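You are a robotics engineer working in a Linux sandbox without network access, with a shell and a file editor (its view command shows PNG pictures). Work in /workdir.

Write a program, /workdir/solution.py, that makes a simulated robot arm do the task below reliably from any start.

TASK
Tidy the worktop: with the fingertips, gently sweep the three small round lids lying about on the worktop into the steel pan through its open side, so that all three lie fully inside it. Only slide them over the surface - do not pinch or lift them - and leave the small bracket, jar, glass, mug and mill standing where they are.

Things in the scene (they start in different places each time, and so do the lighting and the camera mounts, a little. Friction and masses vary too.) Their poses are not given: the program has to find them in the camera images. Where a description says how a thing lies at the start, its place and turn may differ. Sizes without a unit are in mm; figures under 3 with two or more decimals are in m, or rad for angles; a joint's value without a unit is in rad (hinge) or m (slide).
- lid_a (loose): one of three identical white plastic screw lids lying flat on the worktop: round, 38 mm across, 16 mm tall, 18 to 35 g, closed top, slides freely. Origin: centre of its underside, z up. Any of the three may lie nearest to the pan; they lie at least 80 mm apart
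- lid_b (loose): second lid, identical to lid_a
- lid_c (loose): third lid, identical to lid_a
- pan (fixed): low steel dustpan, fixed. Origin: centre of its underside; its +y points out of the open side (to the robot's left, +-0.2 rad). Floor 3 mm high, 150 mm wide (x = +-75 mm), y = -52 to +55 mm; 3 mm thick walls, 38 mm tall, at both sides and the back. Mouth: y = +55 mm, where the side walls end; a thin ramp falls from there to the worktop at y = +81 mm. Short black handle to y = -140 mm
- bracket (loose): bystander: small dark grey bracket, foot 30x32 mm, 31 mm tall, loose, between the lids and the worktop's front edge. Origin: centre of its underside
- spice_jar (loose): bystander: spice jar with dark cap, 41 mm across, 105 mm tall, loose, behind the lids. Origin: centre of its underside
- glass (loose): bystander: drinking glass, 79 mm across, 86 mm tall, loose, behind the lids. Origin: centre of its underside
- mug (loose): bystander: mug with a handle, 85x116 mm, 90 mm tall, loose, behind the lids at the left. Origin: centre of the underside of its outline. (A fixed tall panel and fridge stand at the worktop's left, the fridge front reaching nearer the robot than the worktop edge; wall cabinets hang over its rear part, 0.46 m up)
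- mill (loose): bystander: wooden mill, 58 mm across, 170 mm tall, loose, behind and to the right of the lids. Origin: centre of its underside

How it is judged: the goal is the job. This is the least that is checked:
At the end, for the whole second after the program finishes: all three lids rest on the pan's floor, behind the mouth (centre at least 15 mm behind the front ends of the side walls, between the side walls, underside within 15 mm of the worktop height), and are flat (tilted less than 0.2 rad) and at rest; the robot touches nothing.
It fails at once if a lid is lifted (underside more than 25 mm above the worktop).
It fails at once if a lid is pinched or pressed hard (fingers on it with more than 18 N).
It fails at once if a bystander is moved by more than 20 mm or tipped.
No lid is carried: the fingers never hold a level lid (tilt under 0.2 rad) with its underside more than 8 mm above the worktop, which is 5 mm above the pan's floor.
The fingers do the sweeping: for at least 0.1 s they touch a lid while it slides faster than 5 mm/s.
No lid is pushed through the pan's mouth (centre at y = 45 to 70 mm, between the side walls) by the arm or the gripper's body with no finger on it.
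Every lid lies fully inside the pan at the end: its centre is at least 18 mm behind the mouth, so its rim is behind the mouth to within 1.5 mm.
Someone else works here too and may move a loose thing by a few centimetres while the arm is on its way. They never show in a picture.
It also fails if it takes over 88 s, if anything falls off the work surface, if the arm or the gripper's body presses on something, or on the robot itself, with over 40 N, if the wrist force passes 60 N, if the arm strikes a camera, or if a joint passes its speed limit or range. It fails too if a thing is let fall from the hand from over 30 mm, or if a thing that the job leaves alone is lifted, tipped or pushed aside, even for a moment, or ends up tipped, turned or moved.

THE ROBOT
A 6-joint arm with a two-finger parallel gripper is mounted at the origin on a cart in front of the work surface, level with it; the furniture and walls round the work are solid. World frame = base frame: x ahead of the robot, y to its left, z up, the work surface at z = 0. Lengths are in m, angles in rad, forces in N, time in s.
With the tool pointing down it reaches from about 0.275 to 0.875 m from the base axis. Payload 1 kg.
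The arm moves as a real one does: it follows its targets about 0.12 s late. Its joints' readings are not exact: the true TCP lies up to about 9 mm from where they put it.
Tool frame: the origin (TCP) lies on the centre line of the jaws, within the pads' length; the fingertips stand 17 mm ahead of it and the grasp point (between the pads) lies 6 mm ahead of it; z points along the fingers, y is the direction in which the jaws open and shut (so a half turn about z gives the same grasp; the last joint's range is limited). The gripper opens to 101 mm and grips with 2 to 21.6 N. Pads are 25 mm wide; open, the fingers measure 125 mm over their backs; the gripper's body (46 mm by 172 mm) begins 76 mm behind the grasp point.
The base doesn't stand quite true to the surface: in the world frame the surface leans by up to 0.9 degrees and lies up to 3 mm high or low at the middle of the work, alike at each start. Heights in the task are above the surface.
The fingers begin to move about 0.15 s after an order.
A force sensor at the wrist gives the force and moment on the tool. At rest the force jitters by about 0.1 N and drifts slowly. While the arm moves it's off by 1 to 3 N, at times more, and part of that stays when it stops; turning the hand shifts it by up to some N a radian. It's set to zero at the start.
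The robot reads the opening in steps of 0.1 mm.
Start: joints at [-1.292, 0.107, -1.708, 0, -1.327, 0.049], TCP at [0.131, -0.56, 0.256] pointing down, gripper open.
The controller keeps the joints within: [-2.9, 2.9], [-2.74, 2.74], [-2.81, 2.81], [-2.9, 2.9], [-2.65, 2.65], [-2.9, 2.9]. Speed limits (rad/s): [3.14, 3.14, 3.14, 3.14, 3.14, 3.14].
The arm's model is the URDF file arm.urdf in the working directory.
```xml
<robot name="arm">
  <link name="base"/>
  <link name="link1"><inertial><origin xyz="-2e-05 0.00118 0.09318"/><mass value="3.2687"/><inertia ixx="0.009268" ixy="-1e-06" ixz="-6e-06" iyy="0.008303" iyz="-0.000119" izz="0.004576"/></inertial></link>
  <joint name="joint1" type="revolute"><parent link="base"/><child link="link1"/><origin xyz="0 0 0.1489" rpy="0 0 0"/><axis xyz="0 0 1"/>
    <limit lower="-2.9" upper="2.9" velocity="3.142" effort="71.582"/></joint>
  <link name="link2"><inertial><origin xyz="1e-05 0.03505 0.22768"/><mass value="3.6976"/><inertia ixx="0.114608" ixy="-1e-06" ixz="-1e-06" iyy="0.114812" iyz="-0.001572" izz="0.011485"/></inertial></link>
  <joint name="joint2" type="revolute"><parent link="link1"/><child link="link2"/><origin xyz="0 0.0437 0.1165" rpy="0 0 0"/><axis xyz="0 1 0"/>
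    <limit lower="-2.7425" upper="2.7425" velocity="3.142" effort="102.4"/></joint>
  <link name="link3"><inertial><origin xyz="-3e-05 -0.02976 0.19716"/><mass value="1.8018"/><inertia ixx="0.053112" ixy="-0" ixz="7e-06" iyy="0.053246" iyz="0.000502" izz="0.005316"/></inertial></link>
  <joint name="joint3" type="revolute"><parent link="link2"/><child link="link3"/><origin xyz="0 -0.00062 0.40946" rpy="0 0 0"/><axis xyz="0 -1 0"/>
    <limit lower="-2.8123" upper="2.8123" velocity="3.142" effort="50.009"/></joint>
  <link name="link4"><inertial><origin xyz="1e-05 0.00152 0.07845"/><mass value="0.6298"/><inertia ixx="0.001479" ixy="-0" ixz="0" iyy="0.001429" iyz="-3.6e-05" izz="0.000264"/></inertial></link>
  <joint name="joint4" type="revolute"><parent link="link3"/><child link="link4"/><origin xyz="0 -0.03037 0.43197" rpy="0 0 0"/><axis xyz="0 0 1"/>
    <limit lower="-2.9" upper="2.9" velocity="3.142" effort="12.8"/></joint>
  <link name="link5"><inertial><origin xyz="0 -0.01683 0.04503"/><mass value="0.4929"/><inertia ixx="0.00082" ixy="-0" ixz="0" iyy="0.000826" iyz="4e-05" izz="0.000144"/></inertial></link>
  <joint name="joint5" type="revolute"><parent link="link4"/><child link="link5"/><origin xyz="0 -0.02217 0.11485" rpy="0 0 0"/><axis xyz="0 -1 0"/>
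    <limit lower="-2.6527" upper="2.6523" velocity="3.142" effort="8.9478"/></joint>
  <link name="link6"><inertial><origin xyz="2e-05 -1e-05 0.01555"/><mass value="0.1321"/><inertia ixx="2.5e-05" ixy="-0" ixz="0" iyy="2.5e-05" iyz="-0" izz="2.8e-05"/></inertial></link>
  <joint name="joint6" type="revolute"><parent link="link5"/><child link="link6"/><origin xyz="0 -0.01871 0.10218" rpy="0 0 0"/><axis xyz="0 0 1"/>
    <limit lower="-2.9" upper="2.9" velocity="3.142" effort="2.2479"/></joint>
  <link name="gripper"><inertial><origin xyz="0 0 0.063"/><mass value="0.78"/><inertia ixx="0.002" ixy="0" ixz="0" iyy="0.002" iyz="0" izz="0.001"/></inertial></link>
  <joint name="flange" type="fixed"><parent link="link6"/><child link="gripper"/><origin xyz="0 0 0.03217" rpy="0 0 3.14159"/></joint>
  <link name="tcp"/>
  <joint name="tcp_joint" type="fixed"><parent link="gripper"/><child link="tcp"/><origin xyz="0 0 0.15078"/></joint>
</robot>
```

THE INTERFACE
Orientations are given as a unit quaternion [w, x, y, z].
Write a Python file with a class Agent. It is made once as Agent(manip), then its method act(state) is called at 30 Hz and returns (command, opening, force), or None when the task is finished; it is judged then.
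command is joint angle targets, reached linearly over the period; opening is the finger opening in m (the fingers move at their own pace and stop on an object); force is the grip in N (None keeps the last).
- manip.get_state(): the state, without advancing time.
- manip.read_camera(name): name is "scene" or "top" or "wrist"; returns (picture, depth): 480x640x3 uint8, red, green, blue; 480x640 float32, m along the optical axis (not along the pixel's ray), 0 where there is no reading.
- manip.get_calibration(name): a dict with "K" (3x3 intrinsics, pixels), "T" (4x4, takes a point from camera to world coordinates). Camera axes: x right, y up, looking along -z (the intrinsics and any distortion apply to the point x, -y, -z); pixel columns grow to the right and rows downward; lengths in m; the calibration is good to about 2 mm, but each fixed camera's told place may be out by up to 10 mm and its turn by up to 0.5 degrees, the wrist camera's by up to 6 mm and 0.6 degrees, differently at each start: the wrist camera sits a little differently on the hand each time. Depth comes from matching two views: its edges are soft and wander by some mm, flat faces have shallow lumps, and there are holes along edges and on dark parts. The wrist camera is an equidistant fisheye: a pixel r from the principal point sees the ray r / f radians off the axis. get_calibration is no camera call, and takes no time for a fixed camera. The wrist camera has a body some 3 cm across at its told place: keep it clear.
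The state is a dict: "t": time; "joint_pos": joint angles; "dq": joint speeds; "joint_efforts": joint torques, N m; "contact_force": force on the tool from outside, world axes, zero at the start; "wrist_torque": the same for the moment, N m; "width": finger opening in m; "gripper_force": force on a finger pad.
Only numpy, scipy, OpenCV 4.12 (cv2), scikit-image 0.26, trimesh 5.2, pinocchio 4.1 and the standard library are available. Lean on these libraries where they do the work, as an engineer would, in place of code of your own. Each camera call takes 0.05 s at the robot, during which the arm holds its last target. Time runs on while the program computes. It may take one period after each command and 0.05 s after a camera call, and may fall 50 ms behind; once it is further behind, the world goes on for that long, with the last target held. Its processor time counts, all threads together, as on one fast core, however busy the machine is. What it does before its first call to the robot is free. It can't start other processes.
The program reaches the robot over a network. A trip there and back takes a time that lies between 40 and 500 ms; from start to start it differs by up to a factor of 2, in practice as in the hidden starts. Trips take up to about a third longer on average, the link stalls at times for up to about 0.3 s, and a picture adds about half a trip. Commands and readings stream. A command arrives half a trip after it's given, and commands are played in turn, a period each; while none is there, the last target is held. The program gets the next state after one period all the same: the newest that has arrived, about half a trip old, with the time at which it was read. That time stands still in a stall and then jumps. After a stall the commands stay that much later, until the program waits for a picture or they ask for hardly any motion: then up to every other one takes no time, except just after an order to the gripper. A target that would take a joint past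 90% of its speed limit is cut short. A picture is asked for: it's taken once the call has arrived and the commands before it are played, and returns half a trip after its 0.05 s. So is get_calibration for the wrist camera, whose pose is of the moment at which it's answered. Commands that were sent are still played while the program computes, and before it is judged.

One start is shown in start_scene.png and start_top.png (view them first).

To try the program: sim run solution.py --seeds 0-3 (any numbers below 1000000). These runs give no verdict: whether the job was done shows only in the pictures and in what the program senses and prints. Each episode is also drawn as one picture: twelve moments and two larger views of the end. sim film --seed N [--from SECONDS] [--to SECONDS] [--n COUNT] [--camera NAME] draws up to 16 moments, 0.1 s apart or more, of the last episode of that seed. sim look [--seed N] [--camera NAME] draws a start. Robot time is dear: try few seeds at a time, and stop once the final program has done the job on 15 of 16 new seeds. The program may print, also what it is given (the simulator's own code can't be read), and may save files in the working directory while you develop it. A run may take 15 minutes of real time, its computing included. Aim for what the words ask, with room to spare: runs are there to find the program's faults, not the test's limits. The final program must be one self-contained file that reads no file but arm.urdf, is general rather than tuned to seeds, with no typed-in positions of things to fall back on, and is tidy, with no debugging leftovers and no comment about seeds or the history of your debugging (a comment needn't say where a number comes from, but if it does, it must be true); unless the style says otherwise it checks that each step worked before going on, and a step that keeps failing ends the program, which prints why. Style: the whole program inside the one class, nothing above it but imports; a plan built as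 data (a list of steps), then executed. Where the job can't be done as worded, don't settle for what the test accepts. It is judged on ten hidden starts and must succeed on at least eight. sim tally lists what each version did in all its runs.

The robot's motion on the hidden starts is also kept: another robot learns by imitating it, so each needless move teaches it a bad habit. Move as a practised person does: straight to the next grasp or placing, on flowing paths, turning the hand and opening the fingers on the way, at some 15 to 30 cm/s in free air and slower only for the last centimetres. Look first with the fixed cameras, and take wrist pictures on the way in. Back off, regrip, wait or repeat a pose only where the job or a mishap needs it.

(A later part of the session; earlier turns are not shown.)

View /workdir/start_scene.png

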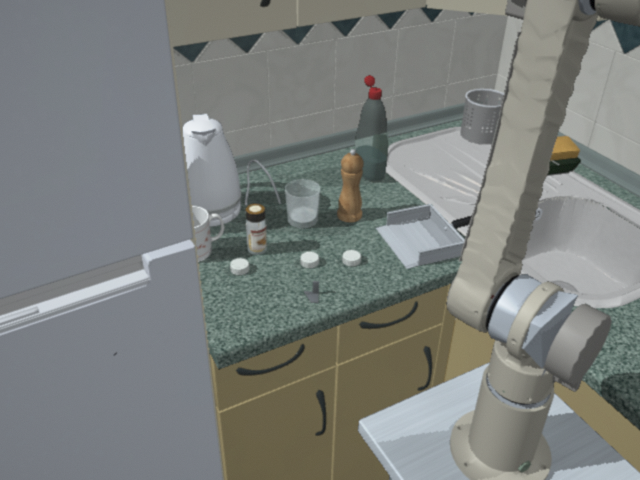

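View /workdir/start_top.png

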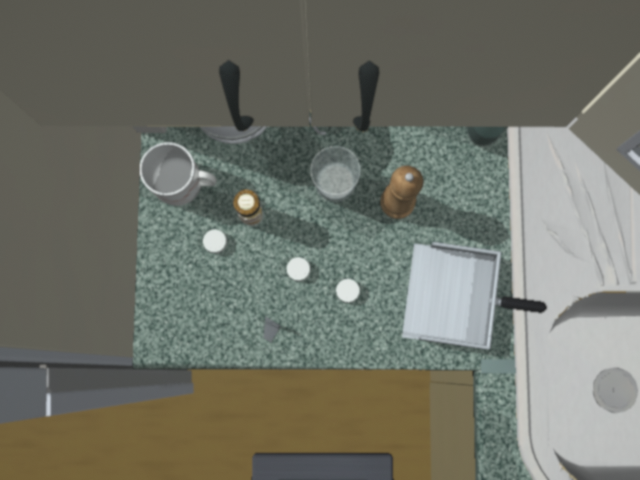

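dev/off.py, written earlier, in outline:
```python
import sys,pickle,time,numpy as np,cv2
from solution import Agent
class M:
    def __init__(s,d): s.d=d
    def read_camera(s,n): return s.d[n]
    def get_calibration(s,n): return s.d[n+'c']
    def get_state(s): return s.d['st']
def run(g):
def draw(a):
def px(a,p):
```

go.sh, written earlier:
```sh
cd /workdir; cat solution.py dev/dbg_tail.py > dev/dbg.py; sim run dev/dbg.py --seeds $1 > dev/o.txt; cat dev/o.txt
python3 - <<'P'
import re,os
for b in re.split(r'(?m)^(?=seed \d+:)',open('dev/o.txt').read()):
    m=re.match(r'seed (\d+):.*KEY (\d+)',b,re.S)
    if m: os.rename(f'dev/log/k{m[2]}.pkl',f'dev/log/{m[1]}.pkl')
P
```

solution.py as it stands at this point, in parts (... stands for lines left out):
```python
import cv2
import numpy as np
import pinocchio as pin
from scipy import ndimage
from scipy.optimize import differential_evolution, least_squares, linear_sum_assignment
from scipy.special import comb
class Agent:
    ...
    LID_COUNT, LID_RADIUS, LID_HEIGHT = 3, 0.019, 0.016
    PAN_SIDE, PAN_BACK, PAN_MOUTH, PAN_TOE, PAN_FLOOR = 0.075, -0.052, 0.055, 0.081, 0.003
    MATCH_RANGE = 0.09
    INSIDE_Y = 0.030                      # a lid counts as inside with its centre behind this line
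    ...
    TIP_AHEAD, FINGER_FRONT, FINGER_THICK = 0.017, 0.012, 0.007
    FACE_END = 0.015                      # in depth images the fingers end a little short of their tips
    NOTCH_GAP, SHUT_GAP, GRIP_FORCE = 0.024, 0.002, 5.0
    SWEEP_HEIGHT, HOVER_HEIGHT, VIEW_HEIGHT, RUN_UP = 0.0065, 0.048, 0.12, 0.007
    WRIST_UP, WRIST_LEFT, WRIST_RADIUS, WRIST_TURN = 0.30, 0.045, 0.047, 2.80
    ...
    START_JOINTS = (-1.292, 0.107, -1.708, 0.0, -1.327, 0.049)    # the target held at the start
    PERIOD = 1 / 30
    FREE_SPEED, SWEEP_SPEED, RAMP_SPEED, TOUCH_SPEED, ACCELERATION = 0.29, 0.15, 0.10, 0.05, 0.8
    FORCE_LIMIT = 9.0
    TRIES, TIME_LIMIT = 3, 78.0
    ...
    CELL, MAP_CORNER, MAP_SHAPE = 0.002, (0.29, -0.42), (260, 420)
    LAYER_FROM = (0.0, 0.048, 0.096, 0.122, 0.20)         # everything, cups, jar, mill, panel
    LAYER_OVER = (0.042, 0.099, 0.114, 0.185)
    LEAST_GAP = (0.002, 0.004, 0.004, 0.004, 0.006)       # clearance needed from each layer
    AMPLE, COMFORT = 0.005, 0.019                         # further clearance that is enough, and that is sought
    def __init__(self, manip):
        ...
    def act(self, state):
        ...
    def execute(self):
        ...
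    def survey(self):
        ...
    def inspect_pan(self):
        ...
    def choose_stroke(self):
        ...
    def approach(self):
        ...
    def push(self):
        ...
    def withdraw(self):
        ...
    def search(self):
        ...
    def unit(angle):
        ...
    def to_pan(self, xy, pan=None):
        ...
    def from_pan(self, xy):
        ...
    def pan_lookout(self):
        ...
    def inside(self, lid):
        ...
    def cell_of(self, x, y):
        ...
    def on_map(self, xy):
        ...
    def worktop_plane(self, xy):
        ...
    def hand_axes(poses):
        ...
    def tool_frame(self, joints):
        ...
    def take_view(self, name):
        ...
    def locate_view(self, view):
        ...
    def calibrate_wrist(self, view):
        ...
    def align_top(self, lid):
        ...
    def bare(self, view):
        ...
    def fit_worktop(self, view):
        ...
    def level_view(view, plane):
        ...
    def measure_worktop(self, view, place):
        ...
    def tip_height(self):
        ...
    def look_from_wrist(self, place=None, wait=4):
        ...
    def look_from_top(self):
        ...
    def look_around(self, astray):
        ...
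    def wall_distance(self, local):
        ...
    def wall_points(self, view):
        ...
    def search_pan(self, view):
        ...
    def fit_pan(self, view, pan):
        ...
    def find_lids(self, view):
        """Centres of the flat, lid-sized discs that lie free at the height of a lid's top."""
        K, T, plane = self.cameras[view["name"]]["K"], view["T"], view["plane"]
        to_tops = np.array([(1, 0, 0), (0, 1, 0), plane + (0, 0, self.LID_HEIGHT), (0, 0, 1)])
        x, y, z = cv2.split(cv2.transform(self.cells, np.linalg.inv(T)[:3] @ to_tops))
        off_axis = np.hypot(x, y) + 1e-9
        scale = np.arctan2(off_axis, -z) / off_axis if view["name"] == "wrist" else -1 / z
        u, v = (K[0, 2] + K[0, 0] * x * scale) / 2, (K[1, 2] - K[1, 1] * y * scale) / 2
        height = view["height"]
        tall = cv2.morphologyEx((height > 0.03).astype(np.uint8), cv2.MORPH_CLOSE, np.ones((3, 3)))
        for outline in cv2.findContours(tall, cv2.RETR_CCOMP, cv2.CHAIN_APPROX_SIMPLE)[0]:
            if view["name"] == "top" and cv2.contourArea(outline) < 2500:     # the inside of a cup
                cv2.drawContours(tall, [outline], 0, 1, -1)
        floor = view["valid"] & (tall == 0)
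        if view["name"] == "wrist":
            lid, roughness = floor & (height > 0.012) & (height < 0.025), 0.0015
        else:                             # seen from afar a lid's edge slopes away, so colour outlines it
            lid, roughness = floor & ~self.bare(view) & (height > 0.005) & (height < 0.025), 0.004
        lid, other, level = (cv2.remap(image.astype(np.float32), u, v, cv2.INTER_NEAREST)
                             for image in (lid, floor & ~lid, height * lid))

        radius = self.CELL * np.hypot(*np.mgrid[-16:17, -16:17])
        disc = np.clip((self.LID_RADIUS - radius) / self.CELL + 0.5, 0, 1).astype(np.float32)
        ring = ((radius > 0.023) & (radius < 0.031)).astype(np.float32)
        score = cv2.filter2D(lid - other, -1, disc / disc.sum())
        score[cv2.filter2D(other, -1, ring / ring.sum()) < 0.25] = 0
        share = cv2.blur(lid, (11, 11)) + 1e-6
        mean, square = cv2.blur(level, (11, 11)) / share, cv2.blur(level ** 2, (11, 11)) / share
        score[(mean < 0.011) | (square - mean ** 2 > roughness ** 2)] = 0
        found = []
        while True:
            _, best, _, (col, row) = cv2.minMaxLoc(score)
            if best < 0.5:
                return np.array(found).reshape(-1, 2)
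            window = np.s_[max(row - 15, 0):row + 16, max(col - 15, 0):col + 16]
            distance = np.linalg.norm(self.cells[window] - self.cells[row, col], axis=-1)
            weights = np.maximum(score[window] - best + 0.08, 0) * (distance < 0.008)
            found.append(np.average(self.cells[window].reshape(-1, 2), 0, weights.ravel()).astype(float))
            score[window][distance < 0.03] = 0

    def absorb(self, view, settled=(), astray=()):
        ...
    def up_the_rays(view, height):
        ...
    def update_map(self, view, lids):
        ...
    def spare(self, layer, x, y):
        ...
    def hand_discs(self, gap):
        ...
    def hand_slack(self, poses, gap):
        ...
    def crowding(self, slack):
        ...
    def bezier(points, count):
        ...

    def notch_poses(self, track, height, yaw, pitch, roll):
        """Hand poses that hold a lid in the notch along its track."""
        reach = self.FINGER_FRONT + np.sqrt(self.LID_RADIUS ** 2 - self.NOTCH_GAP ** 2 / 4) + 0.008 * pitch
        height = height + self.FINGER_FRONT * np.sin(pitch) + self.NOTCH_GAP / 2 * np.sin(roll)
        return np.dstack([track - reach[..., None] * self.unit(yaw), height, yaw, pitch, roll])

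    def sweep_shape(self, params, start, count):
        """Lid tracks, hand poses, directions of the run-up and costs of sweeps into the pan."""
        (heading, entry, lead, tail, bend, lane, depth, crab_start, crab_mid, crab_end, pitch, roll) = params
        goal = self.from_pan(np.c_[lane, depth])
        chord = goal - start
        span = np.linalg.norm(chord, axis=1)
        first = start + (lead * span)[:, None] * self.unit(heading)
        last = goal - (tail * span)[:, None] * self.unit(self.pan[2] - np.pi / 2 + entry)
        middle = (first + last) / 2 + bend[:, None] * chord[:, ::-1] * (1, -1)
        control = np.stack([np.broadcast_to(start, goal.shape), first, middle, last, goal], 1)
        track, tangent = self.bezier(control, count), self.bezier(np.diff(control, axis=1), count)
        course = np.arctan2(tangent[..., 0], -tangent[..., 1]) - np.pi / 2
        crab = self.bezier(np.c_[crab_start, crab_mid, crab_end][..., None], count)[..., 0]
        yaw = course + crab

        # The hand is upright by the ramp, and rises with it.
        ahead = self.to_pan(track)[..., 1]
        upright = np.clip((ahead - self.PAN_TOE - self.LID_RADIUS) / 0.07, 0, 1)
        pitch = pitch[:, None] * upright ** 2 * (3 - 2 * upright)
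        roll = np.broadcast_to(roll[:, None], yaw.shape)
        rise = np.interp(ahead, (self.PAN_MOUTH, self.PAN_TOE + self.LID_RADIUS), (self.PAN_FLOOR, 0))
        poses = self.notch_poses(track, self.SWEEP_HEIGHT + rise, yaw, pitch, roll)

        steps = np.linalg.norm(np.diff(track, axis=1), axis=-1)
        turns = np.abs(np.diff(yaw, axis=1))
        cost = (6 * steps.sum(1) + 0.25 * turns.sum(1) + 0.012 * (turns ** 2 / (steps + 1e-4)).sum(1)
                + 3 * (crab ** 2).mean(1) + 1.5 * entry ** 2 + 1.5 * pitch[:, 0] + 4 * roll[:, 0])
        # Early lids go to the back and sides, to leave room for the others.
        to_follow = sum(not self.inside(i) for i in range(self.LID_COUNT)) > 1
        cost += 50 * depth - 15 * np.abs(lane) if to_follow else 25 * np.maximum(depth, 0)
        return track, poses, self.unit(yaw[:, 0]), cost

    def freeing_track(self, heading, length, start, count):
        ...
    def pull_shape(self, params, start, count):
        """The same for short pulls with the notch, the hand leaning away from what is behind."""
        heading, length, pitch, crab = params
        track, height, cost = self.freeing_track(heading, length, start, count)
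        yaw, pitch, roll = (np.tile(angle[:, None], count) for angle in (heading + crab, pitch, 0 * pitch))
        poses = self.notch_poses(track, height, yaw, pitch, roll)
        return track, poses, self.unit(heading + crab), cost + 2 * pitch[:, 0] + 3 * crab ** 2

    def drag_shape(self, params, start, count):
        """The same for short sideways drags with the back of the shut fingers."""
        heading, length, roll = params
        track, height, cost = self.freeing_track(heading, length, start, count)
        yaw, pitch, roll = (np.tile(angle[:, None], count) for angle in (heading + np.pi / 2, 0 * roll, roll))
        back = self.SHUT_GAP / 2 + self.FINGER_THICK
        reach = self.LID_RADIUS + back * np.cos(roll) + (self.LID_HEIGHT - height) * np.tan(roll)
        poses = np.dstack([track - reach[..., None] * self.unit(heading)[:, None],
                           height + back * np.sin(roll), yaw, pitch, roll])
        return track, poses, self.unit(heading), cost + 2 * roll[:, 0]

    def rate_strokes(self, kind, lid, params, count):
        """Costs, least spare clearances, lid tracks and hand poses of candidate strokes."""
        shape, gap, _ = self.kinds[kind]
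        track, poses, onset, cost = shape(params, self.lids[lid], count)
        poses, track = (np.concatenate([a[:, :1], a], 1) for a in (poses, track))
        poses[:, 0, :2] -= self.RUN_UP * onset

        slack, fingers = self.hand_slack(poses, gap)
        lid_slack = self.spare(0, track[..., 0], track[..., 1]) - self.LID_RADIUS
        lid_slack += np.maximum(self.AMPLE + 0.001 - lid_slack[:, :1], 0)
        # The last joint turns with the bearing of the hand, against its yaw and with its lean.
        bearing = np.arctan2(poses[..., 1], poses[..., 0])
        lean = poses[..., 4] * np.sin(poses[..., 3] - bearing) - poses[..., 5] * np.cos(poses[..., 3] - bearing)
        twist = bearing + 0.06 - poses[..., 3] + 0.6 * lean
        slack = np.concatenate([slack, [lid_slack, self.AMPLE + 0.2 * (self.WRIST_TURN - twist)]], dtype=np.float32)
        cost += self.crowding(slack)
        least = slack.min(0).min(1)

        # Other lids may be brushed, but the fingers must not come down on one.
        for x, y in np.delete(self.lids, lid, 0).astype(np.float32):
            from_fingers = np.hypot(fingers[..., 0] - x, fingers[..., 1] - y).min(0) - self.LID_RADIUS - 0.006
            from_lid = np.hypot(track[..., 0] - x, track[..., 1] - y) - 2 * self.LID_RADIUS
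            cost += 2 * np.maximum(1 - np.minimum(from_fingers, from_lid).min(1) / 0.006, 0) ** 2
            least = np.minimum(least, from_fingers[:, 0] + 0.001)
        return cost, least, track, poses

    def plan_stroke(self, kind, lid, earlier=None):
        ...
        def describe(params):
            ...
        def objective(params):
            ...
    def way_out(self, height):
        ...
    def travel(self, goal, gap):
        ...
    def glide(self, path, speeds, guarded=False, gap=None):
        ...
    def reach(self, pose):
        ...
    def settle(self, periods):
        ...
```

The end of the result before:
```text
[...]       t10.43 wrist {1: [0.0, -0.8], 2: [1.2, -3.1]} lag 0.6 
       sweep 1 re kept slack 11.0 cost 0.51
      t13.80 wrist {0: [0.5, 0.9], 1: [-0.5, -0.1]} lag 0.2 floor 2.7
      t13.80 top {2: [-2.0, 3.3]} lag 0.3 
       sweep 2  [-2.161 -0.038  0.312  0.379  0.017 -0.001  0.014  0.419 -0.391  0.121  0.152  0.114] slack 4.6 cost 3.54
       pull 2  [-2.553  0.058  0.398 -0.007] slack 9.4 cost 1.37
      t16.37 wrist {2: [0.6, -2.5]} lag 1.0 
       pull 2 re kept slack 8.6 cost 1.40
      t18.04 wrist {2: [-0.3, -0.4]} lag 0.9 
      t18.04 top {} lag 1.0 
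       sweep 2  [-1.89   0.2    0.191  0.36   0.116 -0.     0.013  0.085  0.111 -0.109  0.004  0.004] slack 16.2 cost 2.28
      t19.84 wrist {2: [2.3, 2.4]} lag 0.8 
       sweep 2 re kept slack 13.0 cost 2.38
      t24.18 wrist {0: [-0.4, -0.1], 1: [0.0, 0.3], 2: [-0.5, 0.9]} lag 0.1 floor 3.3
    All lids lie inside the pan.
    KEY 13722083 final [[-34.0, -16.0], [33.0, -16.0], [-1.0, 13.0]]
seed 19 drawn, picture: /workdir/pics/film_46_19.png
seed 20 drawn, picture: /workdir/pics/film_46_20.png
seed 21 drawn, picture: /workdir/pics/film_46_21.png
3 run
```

```bash
cd /workdir; cat > dev/an.py <<'E'
import sys,pickle,numpy as np,cv2
sys.path.insert(0,'.');sys.path.insert(0,'dev')
from off import *
L,V=pickle.load(open('dev/log/23.pkl','rb'))
ims=[]
for vi in (1,7,8):
  v=V[vi];a=Agent(None);a.heights=v['heights'];a.pan=v['pan'];a.lids=v['lids'];a.pan_cells=a.to_pan(a.cells).astype('f4')
  r,c=a.cell_of(*a.lids[2]);print(a.lids[2],[a.spare(k,*a.lids[2])+a.LEAST_GAP[k] for k in range(5)])
  im=np.clip(a.heights*1400+(a.heights>0)*40,0,255).astype('u1')[r-30:r+70,c-50:c+50][::-1,::-1];im=cv2.resize(im,None,fx=6,fy=6,interpolation=0);cv2.circle(im,(297,417),57,255);ims.append(im)
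  for k in a.kinds:
    s=a.plan_stroke(k,2);sl,_=a.hand_slack(s['poses'][None],s['gap']);print(k,s['params'],round(s['slack']*1e3,1),(sl.min((1,2))*1e3).round().astype(int))
cv2.imwrite('dev/a.png',np.hstack(ims))
E
python3 dev/an.py
```

View /workdir/dev/a.png

```text
[ 0.579 -0.1  ] [np.float32(0.052), np.float32(0.052), np.float32(0.052), np.float32(0.052), np.float32(0.40557522)]
sweep [-2.769 -0.098  0.37   0.286 -0.065 -0.034 -0.016 -0.112 -0.068 -0.191  0.27   0.001] -2.0 [ -2  16  12  21  25  12   1  -1  36  30  51  40  34  35  59  65  17   9  55   3   4  81  47 313]
pull [-2.898  0.064  0.278  0.009] -2.0 [ -2  15  12  27  29  17   9   5  39  36  56  46  40  41  65  71  29  20  61   9  10  91  58 319]
drag [-2.38   0.072  0.497] 0.2 [ 32  34  15  18  35  35  39  46  79 109   0   1   6  13  59  91   7  25  94  20  19   1  11 381]
[ 0.578 -0.096] [np.float32(0.054), np.float32(0.054), np.float32(0.054), np.float32(0.054), np.float32(0.39918143)]
sweep [-2.648  0.069  0.193  0.406  0.126 -0.     0.014 -0.229 -0.121 -0.211  0.278  0.003] 0.0 [  0  16  16  29  16  12   4   3  39  36  51  42  37  38  63  72  15  15  59   7   7  86  53 309]
pull [-2.904  0.061  0.266  0.015] 0.0 [  0  16  16  27  28  14   9   7  40  38  54  46  40  42  65  74  27  21  63  10  11  92  59 316]
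drag [-2.409  0.071  0.494] 0.2 [ 31  34  17  20  36  37  39  46  83 112   0   2   6  15  63  93   8  27  99  22  20   1  13 375]
[ 0.579 -0.099] [np.float32(0.0511814), np.float32(0.0511814), np.float32(0.0511814), np.float32(0.0511814), np.float32(0.40278763)]
sweep [-2.687 -0.071  0.499  0.147 -0.058 -0.002  0.015 -0.183 -0.322 -0.138  0.279  0.001] -1.0 [ -1  15  12  26  22  11   0  -1  35  32  49  40  33  34  61  67  17   9  55   4   3  82  49 313]
pull [-2.832  0.065  0.197 -0.043] -1.0 [ -1  15  12  26  25  11   1  -1  34  32  49  40  33  34  59  67  17   9  53   4   3  80  47 311]
drag [-2.37   0.059  0.499] -1.0 [ 30  32  14  18  34  35  37  45  79 109  -1   0   5  15  57  88   7  25  94  22  20   1  10 383]
```

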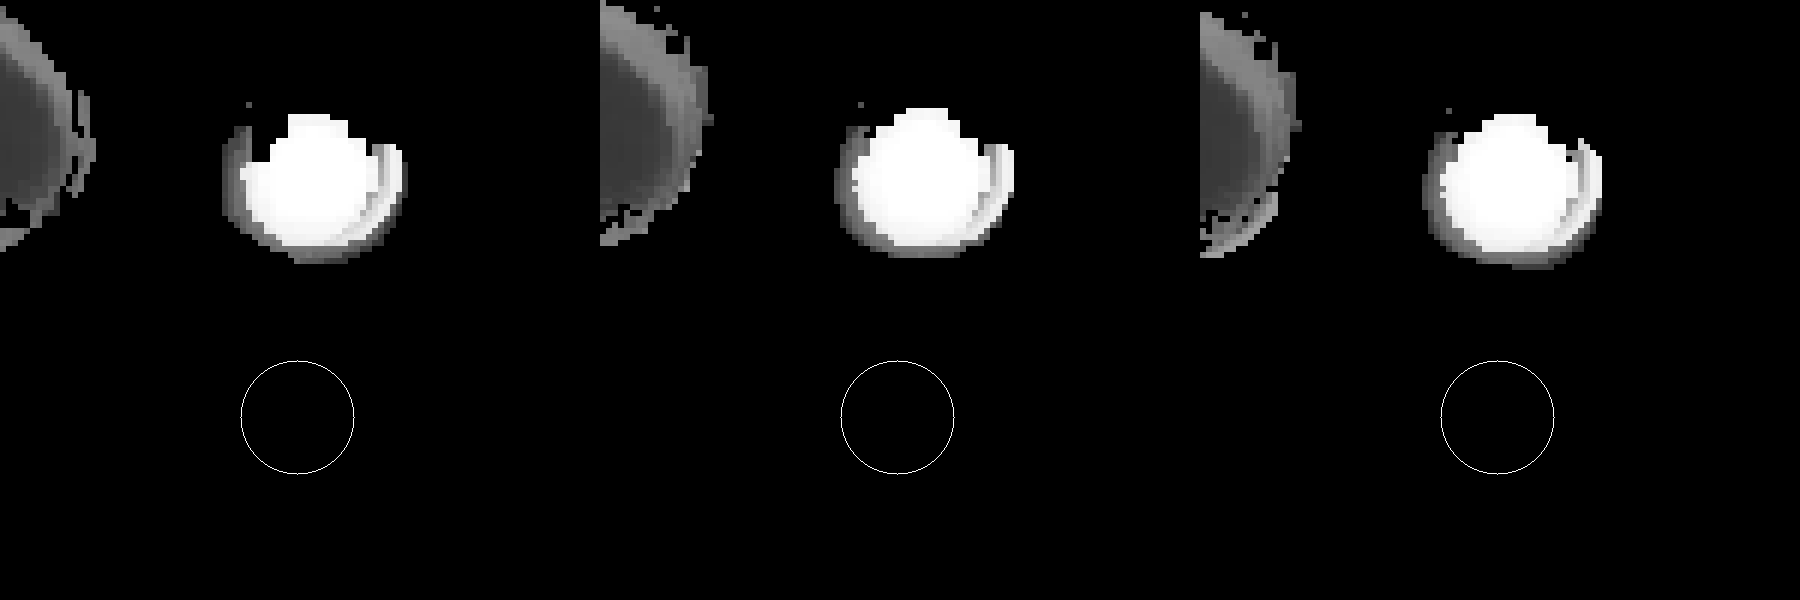

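```bash
cd /workdir; python3 - <<'E'
s=open('solution.py').read()
def rep(a,b):
    global s
    assert s.count(a)==1,a
    s=s.replace(a,b)
rep('''        poses[:, 0, :2] -= self.RUN_UP * onset
''','''        poses[:, 0, :2] -= onset
''')
rep('''    def sweep_shape(''','''    def run_up(self, heading, lean):
        """From landing to first touch. A leaning finger's tip is already set back from the lid."""
        return np.maximum(self.RUN_UP - 0.011 * lean, 0.003)[:, None] * self.unit(heading)

    def sweep_shape(''')
rep('directions of the run-up and costs','run-ups and costs')
rep('self.unit(yaw[:, 0]), cost','self.run_up(yaw[:, 0], pitch[:, 0]), cost')
rep('self.unit(heading + crab), cost','self.run_up(yaw[:, 0], pitch[:, 0]), cost')
rep('self.unit(heading), cost + 2','self.run_up(heading, roll[:, 0]), cost + 2')
rep('(height > 0.012) & (height < 0.025), 0.0015','(height > 0.0135) & (height < 0.025), 0.0015')
open('solution.py','w').write(s)
E
python3 dev/an.py | cut -c1-100; bash dev/go.sh 23;  bash dev/go.sh 1-2
```

```text
[ 0.579 -0.1  ] [np.float32(0.052), np.float32(0.052), np.float32(0.052), np.float32(0.052), np.floa
sweep [-2.803 -0.067  0.374  0.224 -0.025 -0.034 -0.016 -0.105  0.068 -0.153  0.269  0.   ] 0.0 [  0
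pull [-2.876  0.066  0.266 -0.021] 0.0 [  0  18  16  29  31  18  11   7  41  37  57  48  43  43  66 
drag [-2.363  0.073  0.489] 0.2 [ 34  34  18  21  37  37  41  46  81 112   0   2   7  15  62  94   8
[ 0.578 -0.096] [np.float32(0.054), np.float32(0.054), np.float32(0.054), np.float32(0.054), np.floa
sweep [-2.844  0.039  0.282  0.218  0.093 -0.     0.013 -0.091 -0.365 -0.256  0.278  0.   ] 4.0 [  4
pull [-2.907  0.061  0.28   0.02 ] 4.0 [  4  18  18  31  31  19  13  11  43  42  58  49  45  46  68 
drag [-2.399  0.072  0.491] 0.6 [ 33  34  17  21  37  37  40  47  85 115   1   2   7  19  65  96  10
[ 0.579 -0.099] [np.float32(0.0511814), np.float32(0.0511814), np.float32(0.0511814), np.float32(0.0
sweep [-2.899  0.004  0.199  0.476  0.127 -0.001  0.013  0.035 -0.368 -0.199  0.279  0.   ] 0.8 [  1
pull [-2.966  0.063  0.277  0.149] 2.0 [  2  18  14  30  27  14   7   7  43  46  52  45  39  41  67 
drag [-2.355  0.077  0.496] 0.2 [ 32  33  16  20  35  35  39  47  81 112   0   2   6  16  61  91   9
seed 23: ran (28.07 s, 1.24 s of it while the program computed)
  peaks (forces smoothed over 0.04 s; joint_speed as a share of its limit): {'wrist_N': 1.48, 'joint_speed': 0.5}; upsets: ['lid_a was moved 27 mm at 4.1 s']
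  printed:
      t3.13 top {0: [0.6, 1.3], 1: [1.2, 1.2]} lag 1.3 
      t3.13 wrist {2: [2.1, -5.9]} lag 0.3 floor 3.0
       sweep 2  [-2.674  0.     0.347  0.342 -0.008 -0.034 -0.016 -0.25   0.136 -0.074  0.261  0.   ] slack 0.0 cost 1.57
       pull 2  [-2.889  0.064  0.24  -0.009] slack 0.0 cost 1.82
       drag 2  [-2.365  0.056  0.497] slack 0.2 cost 4.68
       sweep 1  [-1.837 -0.061  0.402  0.324  0.008 -0.034 -0.016  0.251 -0.056  0.066  0.002  0.005] slack 11.4 cost 0.37
      t5.05 wrist {1: [2.3, -1.3], 2: [-0.6, 3.2]} lag 0.3 
       sweep 1 re kept slack 9.0 cost 0.48
      t8.60 wrist {1: [-0.2, 0.6]} lag 0.2 floor 3.4
      t8.60 top {0: [24.0, 16.0], 2: [-0.4, 0.9]} lag 0.3 
       sweep 2  [-2.603  0.103  0.232  0.28   0.177  0.018 -0.016 -0.33  -0.21  -0.106  0.276  0.005] slack 3.9 cost 1.70
       pull 2  [-2.917  0.06   0.277  0.024] slack 4.0 cost 1.47
       drag 2  [-2.427  0.065  0.498] slack 0.2 cost 3.81
       sweep 0  [-1.803  0.156  0.326  0.113  0.064  0.033 -0.015  0.188 -0.091  0.064  0.     0.001] slack 12.6 cost 1.49
      t11.28 wrist {0: [-1.8, 0.7]} lag 0.7 
       sweep 0 re kept slack 13.4 cost 1.47
      t16.18 wrist {0: [-0.4, 0.2], 1: [-0.4, 0.7]} lag 0.3 floor 3.6
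      t16.18 top {2: [-0.9, 0.3]} lag 0.4 
       sweep 2  [-2.567  0.044  0.321  0.173  0.039 -0.001  0.013 -0.304 -0.1   -0.153  0.275  0.   ] slack 2.0 cost 2.81
       pull 2  [-2.907  0.062  0.242  0.023] slack 2.0 cost 1.60
       drag 2  [-3.996  0.083  0.477] slack -3.8 cost 4.83
      t18.48 wrist {0: [-0.7, 1.7], 2: [1.4, -2.2]} lag 0.9 floor 3.0
       sweep 2 re [-2.548  0.009  0.416  0.182 -0.009 -0.002  0.014 -0.307 -0.104 -0.161  0.279  0.002] slack -0.8 cost 3.48
    approach: the way is no longer clear
       sweep 2  [-2.591 -0.034  0.381  0.283  0.044 -0.003  0.016 -0.26  -0.103 -0.115  0.279  0.004] slack -0.8 cost 3.51
       pull 2  [-2.747  0.067  0.369  0.104] slack 6.0 cost 1.70
      t19.89 wrist {2: [-0.2, -1.3]} lag 0.8 floor 3.0
       pull 2 re [-2.757  0.066  0.36   0.084] slack 2.4 cost 1.90
      t21.68 wrist {0: [-0.4, -0.7], 1: [0.1, -0.4], 2: [1.0, -0.3]} lag 0.7 floor 3.0
      t21.68 top {} lag 0.7 
       sweep 2  [-1.576  0.038  0.32   0.297 -0.003 -0.002  0.014 -0.015 -0.021  0.099  0.008  0.001] slack 17.0 cost 0.97
      t23.72 wrist {2: [1.7, 1.6]} lag 0.2 floor 3.1
       sweep 2 re kept slack 11.0 cost 1.17
      t26.65 wrist {0: [1.0, -0.3], 1: [0.5, 0.3], 2: [0.0, 0.5]} lag 0.3 floor 3.3
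    All lids lie inside the pan.
    KEY 13616879 final [[33.0, -14.0], [-34.0, -15.0], [-2.0, 15.0]]
seed 23 drawn, picture: /workdir/pics/film_47_23.png
1 run
seed 1: ran (22.02 s, 0.71 s of it while the program computed)
  peaks (forces smoothed over 0.04 s; joint_speed as a share of its limit): {'wrist_N': 1.04, 'joint_speed': 0.47}
  printed:
      t3.05 top {1: [0.3, -0.2], 2: [-0.0, 0.6]} lag 1.0 
      t3.05 wrist {0: [-0.2, -2.8], 2: [1.8, -3.9]} lag 0.5 floor 3.0
       sweep 0  [-1.471  0.101  0.316  0.207 -0.011  0.034 -0.016 -0.189 -0.158  0.063  0.002  0.001] slack 12.0 cost -0.03
      t4.55 wrist {0: [1.5, 1.4], 2: [-0.0, 1.7]} lag 0.4 floor 3.0
       sweep 0 re kept slack 10.0 cost 0.05
      t7.49 wrist {0: [-0.6, 0.4]} lag 0.3 floor 2.5
      t7.49 top {1: [1.7, -1.0], 2: [-0.7, 2.2]} lag 0.4 
       sweep 2  [-2.323 -0.095  0.364  0.255 -0.028 -0.033 -0.016 -0.113  0.395 -0.287  0.277  0.075] slack 8.0 cost 1.25
      t9.64 wrist {1: [1.8, -2.1], 2: [1.0, -2.2]} lag 0.9 
       sweep 2 re [-2.354 -0.13   0.422  0.191 -0.025 -0.034 -0.016 -0.077  0.38  -0.395  0.277  0.074] slack 4.8 cost 1.40
      t13.27 wrist {0: [0.4, 0.4], 2: [-1.3, 0.4]} lag 0.5 floor 3.3
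      t13.27 top {1: [0.9, 2.0]} lag 1.0 
       sweep 1  [-1.74  -0.102  0.355  0.413 -0.04  -0.     0.013  0.179  0.025 -0.041  0.173  0.01 ] slack 13.0 cost 3.05
      t15.81 wrist {1: [-1.2, 2.4]} lag 0.5 
       sweep 1 re kept slack 13.0 cost 3.07
      t20.64 wrist {0: [-1.0, 0.3], 1: [-0.6, 1.0], 2: [-0.4, 0.6]} lag 0.6 floor 2.6
    All lids lie inside the pan.
    KEY 13330706 final [[32.0, -15.0], [-1.0, 14.0], [-35.0, -15.0]]
seed 2: ran (22.67 s, 0.51 s of it while the program computed)
  peaks (forces smoothed over 0.04 s; joint_speed as a share of its limit): {'wrist_N': 1.95, 'joint_speed': 0.25}; upsets: ['lid_a was moved 19 mm at 2.8 s']
  printed:
      t3.23 top {0: [0.1, 0.7], 1: [16.8, -10.0], 2: [-0.9, -1.2]} lag 1.1 
      t3.23 wrist {1: [2.4, -3.3]} lag 0.4 floor 3.0
       sweep 2  [-1.154 -0.077  0.366  0.313 -0.051 -0.033 -0.015 -0.115 -0.168  0.068  0.002  0.   ] slack 13.4 cost 0.18
      t5.04 wrist {1: [-0.4, 1.6], 2: [4.0, -0.6]} lag 0.8 
       sweep 2 re kept slack 14.0 cost 0.15
      t8.27 wrist {2: [-0.4, 0.8]} lag 0.2 floor 2.4
      t8.27 top {0: [6.0, 1.7], 1: [1.2, 2.7]} lag 0.2 
       sweep 1  [-1.437  0.126  0.427  0.125 -0.035  0.033 -0.016  0.073 -0.232  0.228  0.006  0.   ] slack 13.4 cost 0.38
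      t10.22 wrist {1: [-0.9, -1.0]} lag 0.7 
       sweep 1 re kept slack 13.4 cost 0.38
      t13.59 wrist {1: [-0.8, 0.5], 2: [0.1, 0.2]} lag 0.3 floor 2.5
      t13.59 top {0: [-1.8, -0.5]} lag 0.4 
       sweep 0  [-1.275  0.108  0.292  0.164 -0.01  -0.     0.015 -0.031 -0.106  0.204  0.054  0.001] slack 19.0 cost 3.00
      t16.23 wrist {0: [-0.1, 1.0]} lag 0.4 
       sweep 0 re kept slack 17.0 cost 3.01
      t21.27 wrist {0: [-2.0, 0.7], 1: [-1.5, 0.8], 2: [-1.5, 0.1]} lag 0.8 floor 2.0
    All lids lie inside the pan.
    KEY 13665356 final [[-2.0, 15.0], [30.0, -15.0], [-35.0, -14.0]]
seed 1 drawn, picture: /workdir/pics/film_49_1.png
seed 2 drawn, picture: /workdir/pics/film_49_2.png
2 run
```

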